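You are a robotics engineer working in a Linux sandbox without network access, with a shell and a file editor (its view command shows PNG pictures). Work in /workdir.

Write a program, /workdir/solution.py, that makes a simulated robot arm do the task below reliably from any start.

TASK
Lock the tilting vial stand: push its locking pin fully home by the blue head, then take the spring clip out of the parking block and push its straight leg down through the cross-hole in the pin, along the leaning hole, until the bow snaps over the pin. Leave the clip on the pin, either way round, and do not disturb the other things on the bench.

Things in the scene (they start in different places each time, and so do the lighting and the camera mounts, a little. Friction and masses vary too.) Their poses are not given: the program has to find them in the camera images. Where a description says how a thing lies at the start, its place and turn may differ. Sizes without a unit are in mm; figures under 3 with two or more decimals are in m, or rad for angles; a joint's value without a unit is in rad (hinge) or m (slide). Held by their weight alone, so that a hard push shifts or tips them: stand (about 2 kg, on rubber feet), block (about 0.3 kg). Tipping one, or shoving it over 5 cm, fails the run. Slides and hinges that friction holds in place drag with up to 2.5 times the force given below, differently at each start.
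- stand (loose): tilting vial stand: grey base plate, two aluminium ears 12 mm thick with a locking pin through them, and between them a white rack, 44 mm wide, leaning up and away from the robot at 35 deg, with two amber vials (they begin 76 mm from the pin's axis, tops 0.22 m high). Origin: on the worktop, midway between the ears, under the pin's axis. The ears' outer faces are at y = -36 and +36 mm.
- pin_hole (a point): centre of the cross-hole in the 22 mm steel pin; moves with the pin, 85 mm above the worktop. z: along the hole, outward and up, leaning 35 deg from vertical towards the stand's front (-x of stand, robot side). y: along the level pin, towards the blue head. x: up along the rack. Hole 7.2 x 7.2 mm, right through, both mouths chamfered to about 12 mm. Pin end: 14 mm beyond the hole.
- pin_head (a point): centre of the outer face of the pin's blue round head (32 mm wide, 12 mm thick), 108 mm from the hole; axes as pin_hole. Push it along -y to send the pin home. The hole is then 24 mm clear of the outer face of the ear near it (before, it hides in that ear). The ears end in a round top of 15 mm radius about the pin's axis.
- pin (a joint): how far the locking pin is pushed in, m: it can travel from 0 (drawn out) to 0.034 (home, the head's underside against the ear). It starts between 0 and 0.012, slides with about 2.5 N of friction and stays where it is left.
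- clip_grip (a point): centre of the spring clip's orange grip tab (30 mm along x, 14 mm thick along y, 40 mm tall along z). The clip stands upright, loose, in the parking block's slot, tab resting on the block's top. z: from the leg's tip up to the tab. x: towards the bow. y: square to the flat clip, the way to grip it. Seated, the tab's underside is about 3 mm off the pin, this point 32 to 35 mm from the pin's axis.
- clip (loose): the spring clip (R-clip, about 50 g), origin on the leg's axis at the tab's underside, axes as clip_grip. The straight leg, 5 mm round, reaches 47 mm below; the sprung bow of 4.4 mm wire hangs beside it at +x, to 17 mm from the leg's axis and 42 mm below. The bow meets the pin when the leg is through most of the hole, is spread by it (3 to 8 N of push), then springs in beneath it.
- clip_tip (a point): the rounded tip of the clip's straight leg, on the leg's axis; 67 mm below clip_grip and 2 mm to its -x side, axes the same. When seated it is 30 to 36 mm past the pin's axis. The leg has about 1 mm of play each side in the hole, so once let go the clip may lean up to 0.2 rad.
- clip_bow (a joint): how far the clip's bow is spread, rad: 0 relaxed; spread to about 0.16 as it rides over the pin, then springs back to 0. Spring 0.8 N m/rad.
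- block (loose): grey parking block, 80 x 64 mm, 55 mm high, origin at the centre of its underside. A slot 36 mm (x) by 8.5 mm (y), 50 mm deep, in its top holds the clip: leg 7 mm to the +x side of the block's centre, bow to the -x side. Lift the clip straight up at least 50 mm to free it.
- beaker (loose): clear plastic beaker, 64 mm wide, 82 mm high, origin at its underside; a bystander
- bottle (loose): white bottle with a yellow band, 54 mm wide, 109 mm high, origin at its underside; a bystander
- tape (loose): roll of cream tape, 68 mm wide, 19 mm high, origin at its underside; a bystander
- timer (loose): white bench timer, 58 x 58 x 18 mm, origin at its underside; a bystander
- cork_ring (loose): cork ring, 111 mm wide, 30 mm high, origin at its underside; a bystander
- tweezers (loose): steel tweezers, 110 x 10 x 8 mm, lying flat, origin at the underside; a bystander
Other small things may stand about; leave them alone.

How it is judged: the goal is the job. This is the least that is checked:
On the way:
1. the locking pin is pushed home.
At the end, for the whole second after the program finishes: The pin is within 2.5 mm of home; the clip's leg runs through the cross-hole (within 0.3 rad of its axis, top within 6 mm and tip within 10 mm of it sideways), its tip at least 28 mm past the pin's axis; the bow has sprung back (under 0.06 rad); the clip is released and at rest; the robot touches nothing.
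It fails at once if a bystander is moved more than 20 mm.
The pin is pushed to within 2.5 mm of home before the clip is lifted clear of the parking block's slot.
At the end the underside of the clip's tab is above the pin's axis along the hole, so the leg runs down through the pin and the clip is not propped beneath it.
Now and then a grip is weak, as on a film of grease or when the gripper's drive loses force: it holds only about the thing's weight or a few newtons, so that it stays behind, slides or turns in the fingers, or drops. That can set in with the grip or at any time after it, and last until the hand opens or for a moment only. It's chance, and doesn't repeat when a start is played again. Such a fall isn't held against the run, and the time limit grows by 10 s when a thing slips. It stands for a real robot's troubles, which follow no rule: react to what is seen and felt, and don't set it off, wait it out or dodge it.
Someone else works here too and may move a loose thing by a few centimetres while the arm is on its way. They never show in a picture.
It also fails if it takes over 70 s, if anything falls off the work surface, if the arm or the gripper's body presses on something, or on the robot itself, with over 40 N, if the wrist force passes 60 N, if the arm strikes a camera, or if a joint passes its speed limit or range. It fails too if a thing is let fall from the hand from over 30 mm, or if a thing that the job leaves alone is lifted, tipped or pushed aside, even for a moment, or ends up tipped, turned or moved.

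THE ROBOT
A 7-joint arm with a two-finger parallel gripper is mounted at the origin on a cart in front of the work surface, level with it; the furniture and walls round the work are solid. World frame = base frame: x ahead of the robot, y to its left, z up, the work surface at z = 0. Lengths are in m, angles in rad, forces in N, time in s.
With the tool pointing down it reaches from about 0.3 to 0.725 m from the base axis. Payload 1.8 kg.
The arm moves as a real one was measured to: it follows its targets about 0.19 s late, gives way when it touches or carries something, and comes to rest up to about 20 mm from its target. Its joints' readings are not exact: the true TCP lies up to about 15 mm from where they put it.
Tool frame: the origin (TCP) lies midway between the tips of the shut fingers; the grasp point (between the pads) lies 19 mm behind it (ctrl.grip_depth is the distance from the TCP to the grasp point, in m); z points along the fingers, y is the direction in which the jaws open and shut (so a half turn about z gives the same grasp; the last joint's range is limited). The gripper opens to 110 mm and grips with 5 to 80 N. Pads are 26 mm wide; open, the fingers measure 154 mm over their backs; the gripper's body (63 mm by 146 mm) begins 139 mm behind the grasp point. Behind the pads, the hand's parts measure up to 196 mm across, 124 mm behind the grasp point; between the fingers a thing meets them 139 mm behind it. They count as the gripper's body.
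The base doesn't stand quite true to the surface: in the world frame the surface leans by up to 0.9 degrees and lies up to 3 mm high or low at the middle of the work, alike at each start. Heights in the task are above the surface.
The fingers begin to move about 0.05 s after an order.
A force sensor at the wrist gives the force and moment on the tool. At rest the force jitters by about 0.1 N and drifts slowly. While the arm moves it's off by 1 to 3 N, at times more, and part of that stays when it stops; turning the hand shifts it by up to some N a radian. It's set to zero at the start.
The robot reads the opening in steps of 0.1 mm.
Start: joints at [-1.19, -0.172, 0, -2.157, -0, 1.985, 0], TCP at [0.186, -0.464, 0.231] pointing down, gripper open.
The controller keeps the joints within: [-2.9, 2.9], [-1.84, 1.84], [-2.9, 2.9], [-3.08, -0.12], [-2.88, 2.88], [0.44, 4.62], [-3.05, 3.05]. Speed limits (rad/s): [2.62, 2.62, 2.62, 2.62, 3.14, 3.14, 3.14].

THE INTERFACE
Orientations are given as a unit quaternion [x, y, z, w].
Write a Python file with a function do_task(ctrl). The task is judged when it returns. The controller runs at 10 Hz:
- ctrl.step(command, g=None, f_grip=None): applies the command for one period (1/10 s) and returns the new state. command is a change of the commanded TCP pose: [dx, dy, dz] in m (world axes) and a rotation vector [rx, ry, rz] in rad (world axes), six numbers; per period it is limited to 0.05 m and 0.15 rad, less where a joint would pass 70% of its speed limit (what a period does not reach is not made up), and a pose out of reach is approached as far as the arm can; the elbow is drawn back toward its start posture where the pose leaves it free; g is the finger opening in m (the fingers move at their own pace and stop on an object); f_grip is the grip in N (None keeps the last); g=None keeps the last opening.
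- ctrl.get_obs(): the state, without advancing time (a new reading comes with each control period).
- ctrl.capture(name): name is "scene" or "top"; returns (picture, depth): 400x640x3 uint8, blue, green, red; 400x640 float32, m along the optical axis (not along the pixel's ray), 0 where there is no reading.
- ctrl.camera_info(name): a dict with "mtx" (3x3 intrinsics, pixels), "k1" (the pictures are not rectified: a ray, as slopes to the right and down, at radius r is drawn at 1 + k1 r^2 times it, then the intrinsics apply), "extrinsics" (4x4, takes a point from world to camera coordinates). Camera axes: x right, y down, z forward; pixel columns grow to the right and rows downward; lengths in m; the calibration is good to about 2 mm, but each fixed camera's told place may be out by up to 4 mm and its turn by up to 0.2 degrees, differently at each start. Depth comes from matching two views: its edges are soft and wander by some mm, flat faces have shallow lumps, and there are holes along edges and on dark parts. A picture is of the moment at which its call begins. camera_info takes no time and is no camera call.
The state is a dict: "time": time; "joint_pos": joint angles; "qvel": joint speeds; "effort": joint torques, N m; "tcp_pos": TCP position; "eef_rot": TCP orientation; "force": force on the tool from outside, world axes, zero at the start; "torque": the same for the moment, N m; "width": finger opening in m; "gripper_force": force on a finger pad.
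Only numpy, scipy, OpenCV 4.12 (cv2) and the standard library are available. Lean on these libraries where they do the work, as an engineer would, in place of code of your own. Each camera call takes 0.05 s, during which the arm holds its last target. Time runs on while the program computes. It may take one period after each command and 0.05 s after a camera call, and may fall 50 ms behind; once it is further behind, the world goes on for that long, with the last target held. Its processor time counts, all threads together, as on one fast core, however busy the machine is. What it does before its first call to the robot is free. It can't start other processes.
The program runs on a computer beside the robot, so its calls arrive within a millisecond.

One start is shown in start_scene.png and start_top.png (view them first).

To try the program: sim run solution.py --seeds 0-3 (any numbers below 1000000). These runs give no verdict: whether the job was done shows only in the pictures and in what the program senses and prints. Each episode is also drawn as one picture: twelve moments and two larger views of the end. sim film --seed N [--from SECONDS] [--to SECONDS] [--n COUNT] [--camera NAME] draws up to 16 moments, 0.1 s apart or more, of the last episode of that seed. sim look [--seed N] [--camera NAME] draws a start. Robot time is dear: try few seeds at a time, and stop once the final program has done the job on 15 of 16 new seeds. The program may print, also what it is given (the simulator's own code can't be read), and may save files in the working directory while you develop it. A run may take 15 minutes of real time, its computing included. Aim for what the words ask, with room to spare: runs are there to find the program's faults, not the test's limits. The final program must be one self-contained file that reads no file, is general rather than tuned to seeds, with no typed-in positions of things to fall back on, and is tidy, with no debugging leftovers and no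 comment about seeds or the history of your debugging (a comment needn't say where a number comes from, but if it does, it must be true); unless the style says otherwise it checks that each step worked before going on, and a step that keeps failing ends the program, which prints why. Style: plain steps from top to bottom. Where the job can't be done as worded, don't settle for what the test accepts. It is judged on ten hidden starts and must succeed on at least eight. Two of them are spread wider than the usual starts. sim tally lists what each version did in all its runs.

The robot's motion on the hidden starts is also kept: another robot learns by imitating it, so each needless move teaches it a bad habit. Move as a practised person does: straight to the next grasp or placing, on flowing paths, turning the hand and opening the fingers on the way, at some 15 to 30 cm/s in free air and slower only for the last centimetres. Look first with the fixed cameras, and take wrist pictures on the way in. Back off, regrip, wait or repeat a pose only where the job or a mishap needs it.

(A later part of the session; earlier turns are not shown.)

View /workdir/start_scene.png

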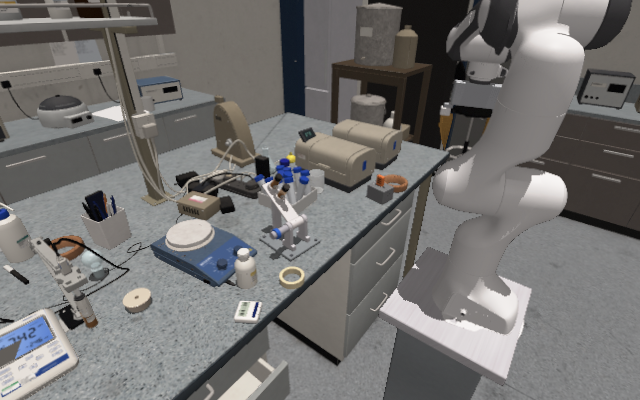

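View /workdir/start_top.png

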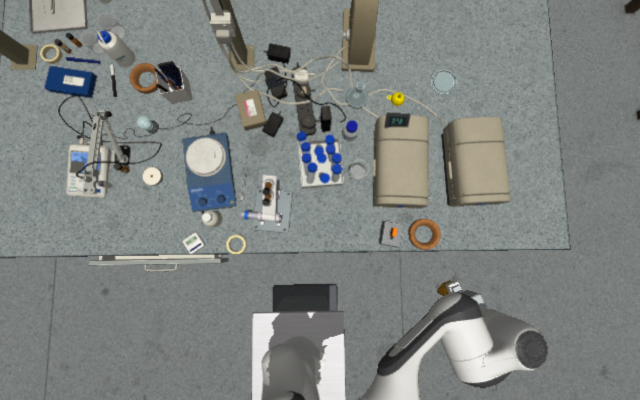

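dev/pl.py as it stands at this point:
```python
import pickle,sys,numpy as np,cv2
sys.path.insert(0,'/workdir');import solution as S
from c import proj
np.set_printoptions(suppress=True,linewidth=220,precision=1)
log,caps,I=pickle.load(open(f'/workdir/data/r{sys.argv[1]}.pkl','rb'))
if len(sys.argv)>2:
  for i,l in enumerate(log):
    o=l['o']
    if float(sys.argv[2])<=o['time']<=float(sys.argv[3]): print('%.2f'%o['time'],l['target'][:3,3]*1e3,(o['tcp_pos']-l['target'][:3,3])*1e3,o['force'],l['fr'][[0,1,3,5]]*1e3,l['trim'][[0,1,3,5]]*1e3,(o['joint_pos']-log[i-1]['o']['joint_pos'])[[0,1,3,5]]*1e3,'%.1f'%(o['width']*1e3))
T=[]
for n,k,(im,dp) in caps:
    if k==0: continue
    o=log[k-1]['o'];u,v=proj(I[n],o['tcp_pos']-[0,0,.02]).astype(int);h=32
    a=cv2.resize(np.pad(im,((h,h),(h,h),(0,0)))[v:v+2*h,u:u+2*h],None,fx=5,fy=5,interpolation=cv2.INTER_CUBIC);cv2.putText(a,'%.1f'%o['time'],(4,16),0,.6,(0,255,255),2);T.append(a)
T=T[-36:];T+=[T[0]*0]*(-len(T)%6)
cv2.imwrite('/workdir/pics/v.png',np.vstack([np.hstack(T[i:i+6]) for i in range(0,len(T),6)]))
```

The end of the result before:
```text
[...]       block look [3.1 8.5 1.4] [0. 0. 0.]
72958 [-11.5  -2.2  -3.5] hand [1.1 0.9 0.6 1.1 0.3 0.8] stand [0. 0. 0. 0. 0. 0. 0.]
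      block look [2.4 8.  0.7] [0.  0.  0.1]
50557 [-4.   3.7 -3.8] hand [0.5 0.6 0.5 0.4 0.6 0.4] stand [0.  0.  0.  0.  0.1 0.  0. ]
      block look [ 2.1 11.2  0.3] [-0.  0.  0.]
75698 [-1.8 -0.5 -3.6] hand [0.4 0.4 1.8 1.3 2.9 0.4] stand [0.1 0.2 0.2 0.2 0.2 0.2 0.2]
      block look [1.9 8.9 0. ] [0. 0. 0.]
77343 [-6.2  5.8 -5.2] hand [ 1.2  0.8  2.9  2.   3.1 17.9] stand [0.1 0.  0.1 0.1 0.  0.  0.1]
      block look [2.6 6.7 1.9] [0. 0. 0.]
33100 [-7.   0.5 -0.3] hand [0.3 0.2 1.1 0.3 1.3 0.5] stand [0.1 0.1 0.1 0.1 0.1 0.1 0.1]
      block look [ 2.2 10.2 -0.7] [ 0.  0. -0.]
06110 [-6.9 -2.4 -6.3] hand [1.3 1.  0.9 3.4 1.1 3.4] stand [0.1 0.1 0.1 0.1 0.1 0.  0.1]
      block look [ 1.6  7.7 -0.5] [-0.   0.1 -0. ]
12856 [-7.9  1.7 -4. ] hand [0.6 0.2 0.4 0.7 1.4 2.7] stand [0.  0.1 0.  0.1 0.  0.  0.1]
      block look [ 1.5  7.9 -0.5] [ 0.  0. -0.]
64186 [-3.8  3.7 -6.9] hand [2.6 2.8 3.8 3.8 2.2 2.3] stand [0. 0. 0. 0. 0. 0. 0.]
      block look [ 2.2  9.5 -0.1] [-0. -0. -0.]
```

```bash
cd /workdir && sim run solution.py --seeds 103 && sim run solution.py --seeds 200-204
```

```text
seed 103: ran (29.7 s, 0.4 s of it while the program computed)
  peaks (forces smoothed over 0.04 s; joint_speed as a share of its limit): {'wrist_N': 12.38, 'joint_speed': 0.41}; upsets: ['stand was moved 18 mm at 2.6 s']
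  printed:
    The clip is not firmly in the fingers; looking for it.
    Done: the pin is home and the clip is seated.
seed 103 drawn, picture: /workdir/pics/film_63_103.png
1 run
seed 200: ran (16.67 s, 0.27 s of it while the program computed)
  peaks (forces smoothed over 0.04 s; joint_speed as a share of its limit): {'wrist_N': 11.82, 'joint_speed': 0.42}
  printed:
    Done: the pin is home and the clip is seated.
seed 201: ran (19.97 s, 0.27 s of it while the program computed)
  peaks (forces smoothed over 0.04 s; joint_speed as a share of its limit): {'wrist_N': 9.46, 'joint_speed': 0.49}
  printed:
    The clip is not firmly in the fingers; looking for it.
    Done: the pin is home and the clip is seated.
seed 202: ran (16.39 s, 0.29 s of it while the program computed)
  peaks (forces smoothed over 0.04 s; joint_speed as a share of its limit): {'wrist_N': 9.35, 'joint_speed': 0.42}
  printed:
    Done: the pin is home and the clip is seated.
seed 203: ran (18.27 s, 0.47 s of it while the program computed)
  peaks (forces smoothed over 0.04 s; joint_speed as a share of its limit): {'wrist_N': 11.55, 'joint_speed': 0.35}; upsets: ['stand was moved 23 mm at 3.1 s']
  printed:
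    Done: the pin is home and the clip is seated.
seed 204: ran (18.52 s, 0.32 s of it while the program computed)
  peaks (forces smoothed over 0.04 s; joint_speed as a share of its limit): {'wrist_N': 13.57, 'joint_speed': 0.36}
  printed:
    Done: the pin is home and the clip is seated.
seed 200 drawn, picture: /workdir/pics/film_68_200.png
seed 201 drawn, picture: /workdir/pics/film_68_201.png
seed 202 drawn, picture: /workdir/pics/film_68_202.png
seed 203 drawn, picture: /workdir/pics/film_68_203.png
seed 204 drawn, picture: /workdir/pics/film_68_204.png
5 run
```

```bash
cd /workdir && sim tally | tail -3; sim film --seed 103 --from 9 --to 24 --n 16 --camera scene; sim film --seed 201 --from 8 --to 13.5 --n 12 --camera scene
```

View /workdir/pics/film_63_103.png

```text
version 10, solution.py: 4 runs, on seeds 100-103; peak wrist force 15 N, highest fall 0 mm, largest shift of a thing to be left alone 1 mm
version 11, dev/grab.py: 17 runs, on seeds 30-45,103; peak wrist force 0 N, highest fall 0 mm, largest shift of a thing to be left alone 0 mm
version 12, solution.py as it stands: 6 runs, on seeds 103,200-204; peak wrist force 14 N, highest fall 2 mm, largest shift of a thing to be left alone 2 mm
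picture: /workdir/pics/part_4_103.png
picture: /workdir/pics/part_5_201.png
```

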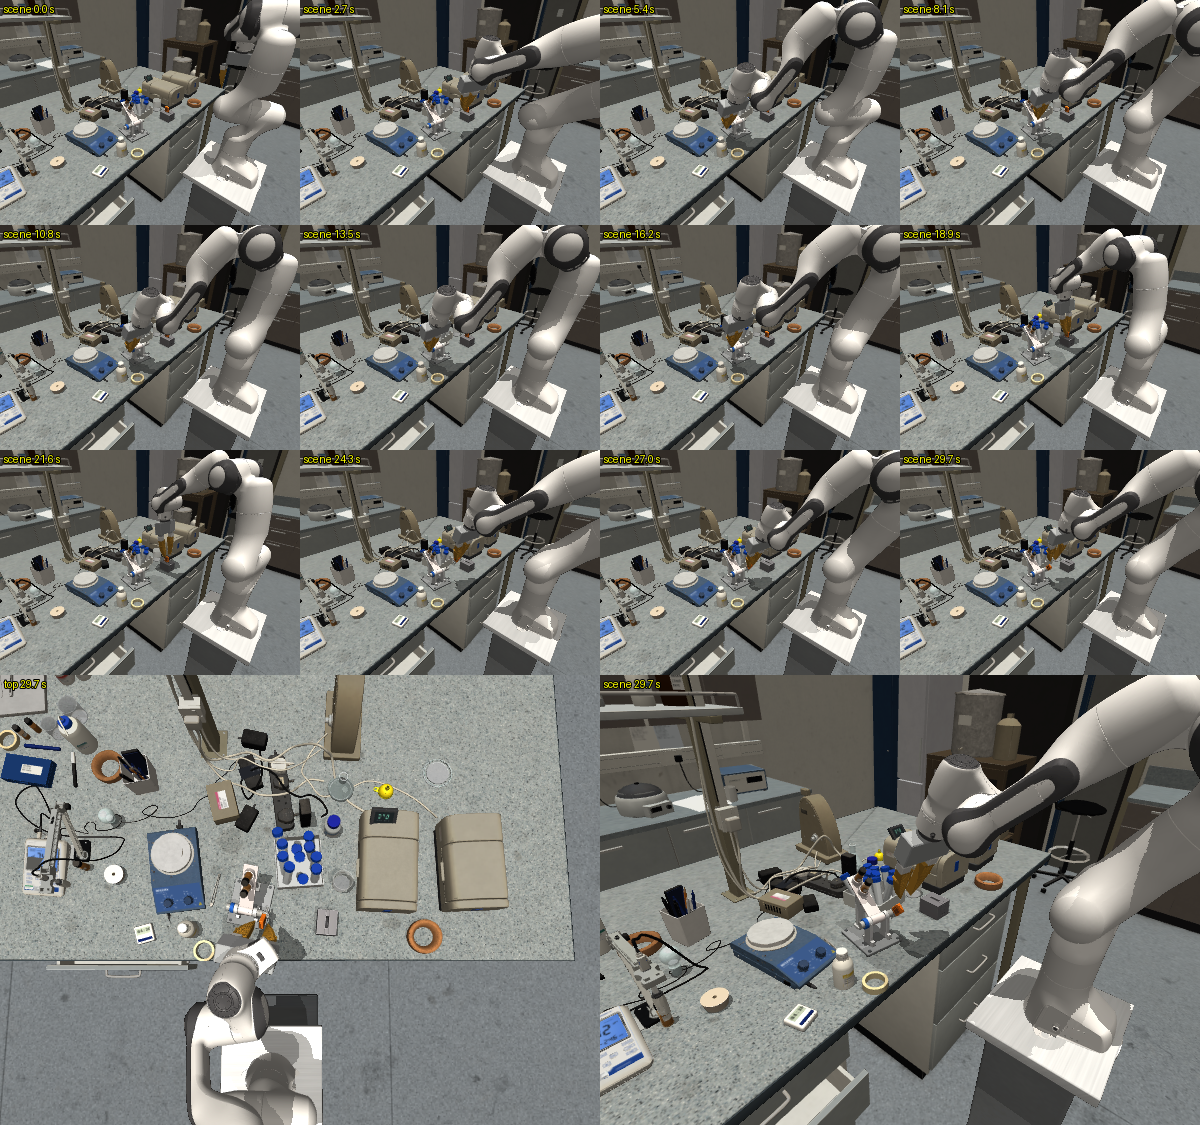

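```bash
cd /workdir && sim run dev/rec.py --seeds 103; sim run dev/rec.py --seeds 201; cat dev/pp.py
```

```text
seed 103: ran (26.2 s, 0.4 s of it while the program computed)
  peaks (forces smoothed over 0.04 s; joint_speed as a share of its limit): {'wrist_N': 10.41, 'joint_speed': 0.4}; upsets: ['stand was moved 18 mm at 2.6 s']
  printed:
    0.0 stand [512.2 103.9   2.8] -11 out 22.7 clip [ 484.7 -167.5   78.3] 177
    16.3 pushed out 1.4 stand [512.1  85.6] Fmax 7.1 off [-5.4  6.7 -2.5]
    18.9 grip [-0.2  0.  -2.6] err 0.1 w 11.8 F [-1.5  0.2  1.8]
    23.9 press (0, 0) mouthF [0.4 0.4 0.5] mid [ -0.5   1.1 -24.1  -0.7   1.7   0.2] snap 2.9 end [  0.5   1.3 -36.1  -1.3   1.1   7.2] held [-0.7  0.  -2.2] -10.5
    24.8 find seated [-7.   1.6 30.1] out -0.3 stand [512.   85.5] clip [479.2  32.8 108.9] [-0.7  0.1  0.7] j4 -2.89
    Done: the pin is home and the clip is seated.
    tag 10031
seed 103 drawn, picture: /workdir/pics/film_69_103.png
1 run
seed 201: ran (16.74 s, 0.24 s of it while the program computed)
  peaks (forces smoothed over 0.04 s; joint_speed as a share of its limit): {'wrist_N': 13.13, 'joint_speed': 0.49}
  printed:
    0.0 stand [435.8  59.7   3.7] -4 out 24.7 clip [ 500.1 -159.5   77.9] -173
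    6.3 pushed out 0.7 stand [435.9  59.7] Fmax 4.4 off [-3.5  1.4 -4.5]
    8.9 grip [-2.6  0.  -2.8] err -0.6 w 11.8 F [-0.6  0.6 -0.1]
    14.4 press (0, 0) mouthF [0.3 0.2 0.4] mid [ -0.3   0.6 -22.   -0.7   0.8   0.8] snap 2.2 end [ -0.    0.8 -37.5  -1.5   0.1  14.2] held [-2.4  0.  -3.4] -18.1
    15.3 find seated [-6.9  1.1 31.6] out 0.5 stand [435.8  59.8] clip [409.6   2.9 111.1] [-0.7  0.1  0.7] j4 -2.94
    Done: the pin is home and the clip is seated.
    tag 28134
seed 201 drawn, picture: /workdir/pics/film_70_201.png
1 run
from off import *
for t in sys.argv[1:]:
    c,arm,e=start(t);print(t)
    for l in c.log:
        if l['stack'][2]=='push_pin' and l['stack'][1]=='toward' or (l['stack'][2:4]==['go','push_pin'] and 5.3<l['o']['time']<6.5):
            o=l['o'];print('%.1f'%o['time'],l['stack'][2],(place(np.linalg.inv(e.stand),o['tcp_pos']+l['off'])*1e3).round(1),(place(np.linalg.inv(e.stand),l['target'][:3,3]+l['off'])[1]*1e3).round(1),((o['force']-l['bias'])@e.stand[:3,:3]).round(1))
```

```bash
cd /workdir && head -60 data/r10031.txt | cut -c1-150; python3 dev/pp.py 10031; cd dev; python3 pl.py 10031
```

View /workdir/pics/v.png

View /workdir/pics/part_5_201.png

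```text
0.0 fit_stand [  0.5 -11.9 107.8  -3.4] {'head': 0.81, 'all': 0.84}
0.0 <genexpr> [ 2.3 12.2 -3.3] {'head': 0.71, 'all': 0.89}
0.0 <genexpr> [-3.2 -2.5 -0.4] {'head': 0.0, 'all': 0.41}
0.0 <genexpr> [ 2.3 12.2 -3.3] {'head': 0.71, 'all': 0.89}
0.0 <genexpr> [ 2.3 12.2 -3.4] {'head': 0.71, 'all': 0.89}
0.0 <genexpr> [ 2.4 -1.   4.7] {'head': 0.0, 'all': 0.4}
0.0 survey [-0.6 -0.7  3.7  4.  -1.8  3.3  9.9 -1.4] {'head': 0.81, 'all': 0.87}
0.0 fit_block [  -0.5   -3.3   -0.2 -158.     4.3] {'tab': 1.0, 'all': 0.88}
0.0 fit_block [  -3.7    0.6    6.5 -190.     4.2] {'tab': 0.44, 'all': 0.59}
0.0 stand [512.2 103.9   2.8] -11 out 22.7 clip [ 484.7 -167.5   78.3] 177
3.6 fit_stand [ 3.4 -3.2 -1.9 -0.2] {'head': 0.05, 'all': 0.39}
3.6 fit_stand [ 1.3 -6.1 -1.3  1.3] {'head': 0.83, 'all': 0.84}
3.6 <genexpr> [-5.4  7.4 -2.8] {'all': 0.76}
3.6 <genexpr> [-5.4  7.4 -2.8] {'all': 0.75}
3.6 <genexpr> [-5.4  7.4 -2.7] {'all': 0.76}
3.6 <genexpr> [-5.4  7.4 -2.8] {'all': 0.76}
3.6 <genexpr> [-5.5  7.2 -2.6] {'all': 0.75}
4.6 find_hand [ 0.5 -0.9  0.5] {'all': 0.74}
7.0 fit_stand [ 0.1 -0.  -1.  -1.1] {'head': 0.83, 'all': 0.86}
8.2 fit_stand [ 0.  -0.  -0.1 -2. ] {'head': 0.92, 'all': 0.86}
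8.2 <genexpr> [-0.7 -0.8  0.9] {'all': 0.75}
8.2 <genexpr> [-0.7 -0.8  0.7] {'all': 0.75}
8.2 <genexpr> [-0.7 -0.8  0.8] {'all': 0.75}
8.2 <genexpr> [-0.7 -0.8  0.8] {'all': 0.75}
8.2 <genexpr> [-0.7 -0.8  0.8] {'all': 0.75}
8.9 find_hand [ 0.2  0.7 -0.5] {'all': 0.72}
11.6 fit_stand [-0.  -0.1  0.8 -2.2] {'head': 0.81, 'all': 0.84}
12.8 fit_stand [ 0.  -0.   0.4 -2.3] {'head': 0.78, 'all': 0.83}
12.8 <genexpr> [-0.1  0.6 -1.1] {'all': 0.77}
12.8 <genexpr> [-0.3  0.3 -0.3] {'all': 0.75}
12.8 <genexpr> [-0.2  0.6 -0.9] {'all': 0.76}
12.8 <genexpr> [-0.2  0.6 -0.9] {'all': 0.76}
12.8 <genexpr> [-0.4  0.3 -0.1] {'all': 0.75}
13.5 find_hand [ 0.1 -0.3  0.5] {'all': 0.77}
16.3 fit_stand [-0.  -0.  -0.1 -2.5] {'head': 0.92, 'all': 0.86}
16.3 pushed out 1.4 stand [512.1  85.6] Fmax 7.1 off [-5.4  6.7 -2.5]
16.3 fit_block [  0.   -0.   -0.  -10.5   4.3] {'tab': 1.0, 'all': 0.86}
17.7 <genexpr> [2.5 9.  0.3] {'all': 0.76}
17.7 <genexpr> [2.6 9.  0.3] {'all': 0.76}
17.7 <genexpr> [2.6 9.  0.4] {'all': 0.76}
17.7 <genexpr> [2.6 9.  0.3] {'all': 0.77}
17.7 <genexpr> [2.6 9.  0.3] {'all': 0.77}
17.7 fit_block [-0.1  0.2 -0.  -5.6  4.3] {'tab': 1.0, 'all': 0.89}
18.9 grip [-0.2  0.  -2.6] err 0.1 w 11.8 F [-1.5  0.2  1.8]
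19.2 fit_from [ 0.3  0.1  0.1  0.1 -0.4 -0.2] {'tab': 1.0, 'all': 0.75}
19.2 match 39.0 [0. 0. 0.] 39.0
20.7 fit_stand [ 0.  -0.1  1.9 -1.6] {'head': 0.78, 'all': 0.85}
20.7 fit_from [-3.1 -2.9 -0.3 -0.2 -0.1 -0.2] {'tab': 0.76, 'all': 0.73}
20.7 match 33.1 [0. 0. 0.] 33.1
21.3 fit_stand [-0.   0.  -0.2 -0.2] {'head': 0.81, 'all': 0.86}
21.3 fit_from [ 0.3 -3.4 -0.4 -0.4  0.8 -0.6] {'tab': 0.95, 'all': 0.82}
21.3 match 27.5 [0. 0. 0.] 27.5
23.9 press [-1.5  0.6 17.6 -0.2 -0.   0.1]
23.9 press [-2.   1.  15.4 -0.2 -0.3  0.4]
23.9 press [-1.3  1.  13.5 -0.3 -0.1  0.4]
23.9 press [-0.2  0.7 11.5  0.1 -0.4  0.4]
23.9 press [ 0.4  0.2  9.2  0.4 -0.1  0.2]
23.9 press [ 0.1  0.   6.8  0.3 -0.   0.5]
23.9 press [-0.3  0.7  4.4  0.1 -0.1  0.1]
23.9 press [-0.2  0.9  2.  -0.  -0.  -0. ]
10031
4.8 push_pin [-2.2 74.6 81.2] 80.3 [ 0.2 -0.2 -0.5]
4.9 push_pin [-1.7 76.8 80.4] 75.3 [-0. -0. -1.]
5.0 push_pin [ 0.6 75.6 82.1] 70.3 [0.1 0.1 0.1]
5.1 push_pin [ 2.4 72.9 83.5] 65.3 [0.  0.2 0.5]
5.2 push_pin [ 2.7 72.4 84.3] 60.3 [0.4 2.2 0.2]
5.3 push_pin [ 2.5 72.  84.7] 55.3 [0.4 3.7 0.5]
5.4 push_pin [ 2.4 71.6 85. ] 50.3 [0.  5.  0.5]
5.5 push_pin [ 2.2 70.8 85.2] 45.4 [0.3 5.4 0.4]
5.6 push_pin [ 2.4 68.2 85.1] 40.4 [-0.7  5.1  1.2]
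5.7 push_pin [ 2.5 64.4 85. ] 35.4 [-2.2  5.8  3. ]
5.8 push_pin [ 2.6 60.2 84.9] 30.4 [-2.3  5.   3. ]
5.9 push_pin [ 2.6 55.6 84.9] 28.4 [-3.   5.4  3.1]
6.0 push_pin [ 2.6 51.3 84.9] 26.4 [-2.5  5.2  3.4]
6.1 push_pin [ 2.6 48.3 85. ] 24.4 [-2.4  6.6  2.6]
6.2 push_pin [ 2.3 48.4 85.2] 22.4 [-1.1  6.8  1.6]
6.3 go [ 2.2 48.4 85.5] 49.9 [-0.2  6.1  0.4]
6.4 go [ 1.6 50.5 86.7] 53.1 [ 1.  -0.1 -0.3]
9.1 push_pin [-2.5 61.3 83. ] 60.1 [ 0.4  1.2 -1.1]
9.2 push_pin [-1.3 61.4 81.1] 58.1 [-0.3  0.9 -1.7]
9.3 push_pin [ 1.  59.  81.8] 56.1 [ 0.3  0.7 -0.1]
9.4 push_pin [ 3.5 56.4 82.6] 54.1 [-0.   0.5 -1. ]
9.5 push_pin [ 5.2 54.2 83.1] 52.1 [ 0.4  0.3 -0.9]
9.6 push_pin [ 5.4 52.3 83.1] 50.1 [-0.2  0.2 -0.5]
9.7 push_pin [ 4.7 51.4 82.9] 48.1 [ 0.4  1.6 -0. ]
9.8 push_pin [ 3.9 51.1 83. ] 46.1 [ 0.1  1.5 -0.1]
9.9 push_pin [ 3.3 50.6 83.3] 44.2 [ 0.4  2.2 -0.1]
10.0 push_pin [ 2.8 50.2 83.7] 42.2 [ 0.5  2.6 -0.2]
10.1 push_pin [ 2.7 49.9 83.9] 40.2 [ 0.1  3.2 -0.2]
10.2 push_pin [ 2.7 49.9 83.8] 38.2 [-0.2  3.6  0. ]
10.3 push_pin [ 2.8 49.8 83.7] 36.2 [-0.5  4.1  0.4]
10.4 push_pin [ 2.8 49.7 83.7] 34.2 [-0.8  4.8  0.3]
10.5 push_pin [ 2.7 49.6 83.8] 32.2 [-0.5  5.3  0.1]
10.6 push_pin [ 2.7 49.6 83.8] 30.2 [-0.8  5.9  0.3]
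10.7 push_pin [ 2.7 49.5 83.8] 28.2 [-0.8  6.5  0.3]
10.8 push_pin [ 2.7 49.5 83.8] 26.2 [-1.1  7.1  0.2]
13.7 push_pin [-3.4 60.8 83.3] 58.9 [ 0.7 -0.2 -0.2]
13.8 push_pin [-2.6 61.  81.7] 56.9 [-0.1 -0.  -0.9]
13.9 push_pin [-0.7 59.4 82.3] 54.9 [-0.2 -0.5 -0.1]
14.0 push_pin [ 1.8 57.  83. ] 52.9 [-0.7 -0.   0.2]
14.1 push_pin [ 4.2 54.2 83.5] 50.9 [-0.  -0.2  0.3]
14.2 push_pin [ 5.4 51.4 83.4] 48.9 [ 0.1 -0.1  0.4]
14.3 push_pin [ 5.1 51.4 83.3] 46.9 [-0.   0.6  0.5]
14.4 push_pin [ 4.4 51.  83.5] 44.9 [0.1 1.2 0.5]
14.5 push_pin [ 3.8 50.5 83.9] 42.9 [0.1 1.3 0.4]
14.6 push_pin [ 3.1 50.  84.4] 40.9 [0.5 2.  0.7]
14.7 push_pin [ 2.8 49.6 84.7] 38.9 [0.2 2.5 0.7]
14.8 push_pin [ 2.8 49.5 84.7] 36.9 [-0.2  3.2  0.7]
14.9 push_pin [ 2.9 49.5 84.6] 34.9 [-0.9  3.5  1.5]
15.0 push_pin [ 2.9 49.4 84.6] 33.0 [-0.9  4.1  1.5]
15.1 push_pin [ 2.9 49.3 84.6] 31.0 [-0.8  4.8  1.2]
15.2 push_pin [ 2.8 49.2 84.6] 29.0 [-1.1  5.2  1.4]
15.3 push_pin [ 2.9 49.1 84.6] 27.0 [-1.2  5.9  1.5]
15.4 push_pin [ 2.8 49.1 84.6] 25.0 [-1.2  6.3  1.3]
15.5 push_pin [ 2.8 49.  84.6] 23.0 [-1.5  6.9  1.7]
```

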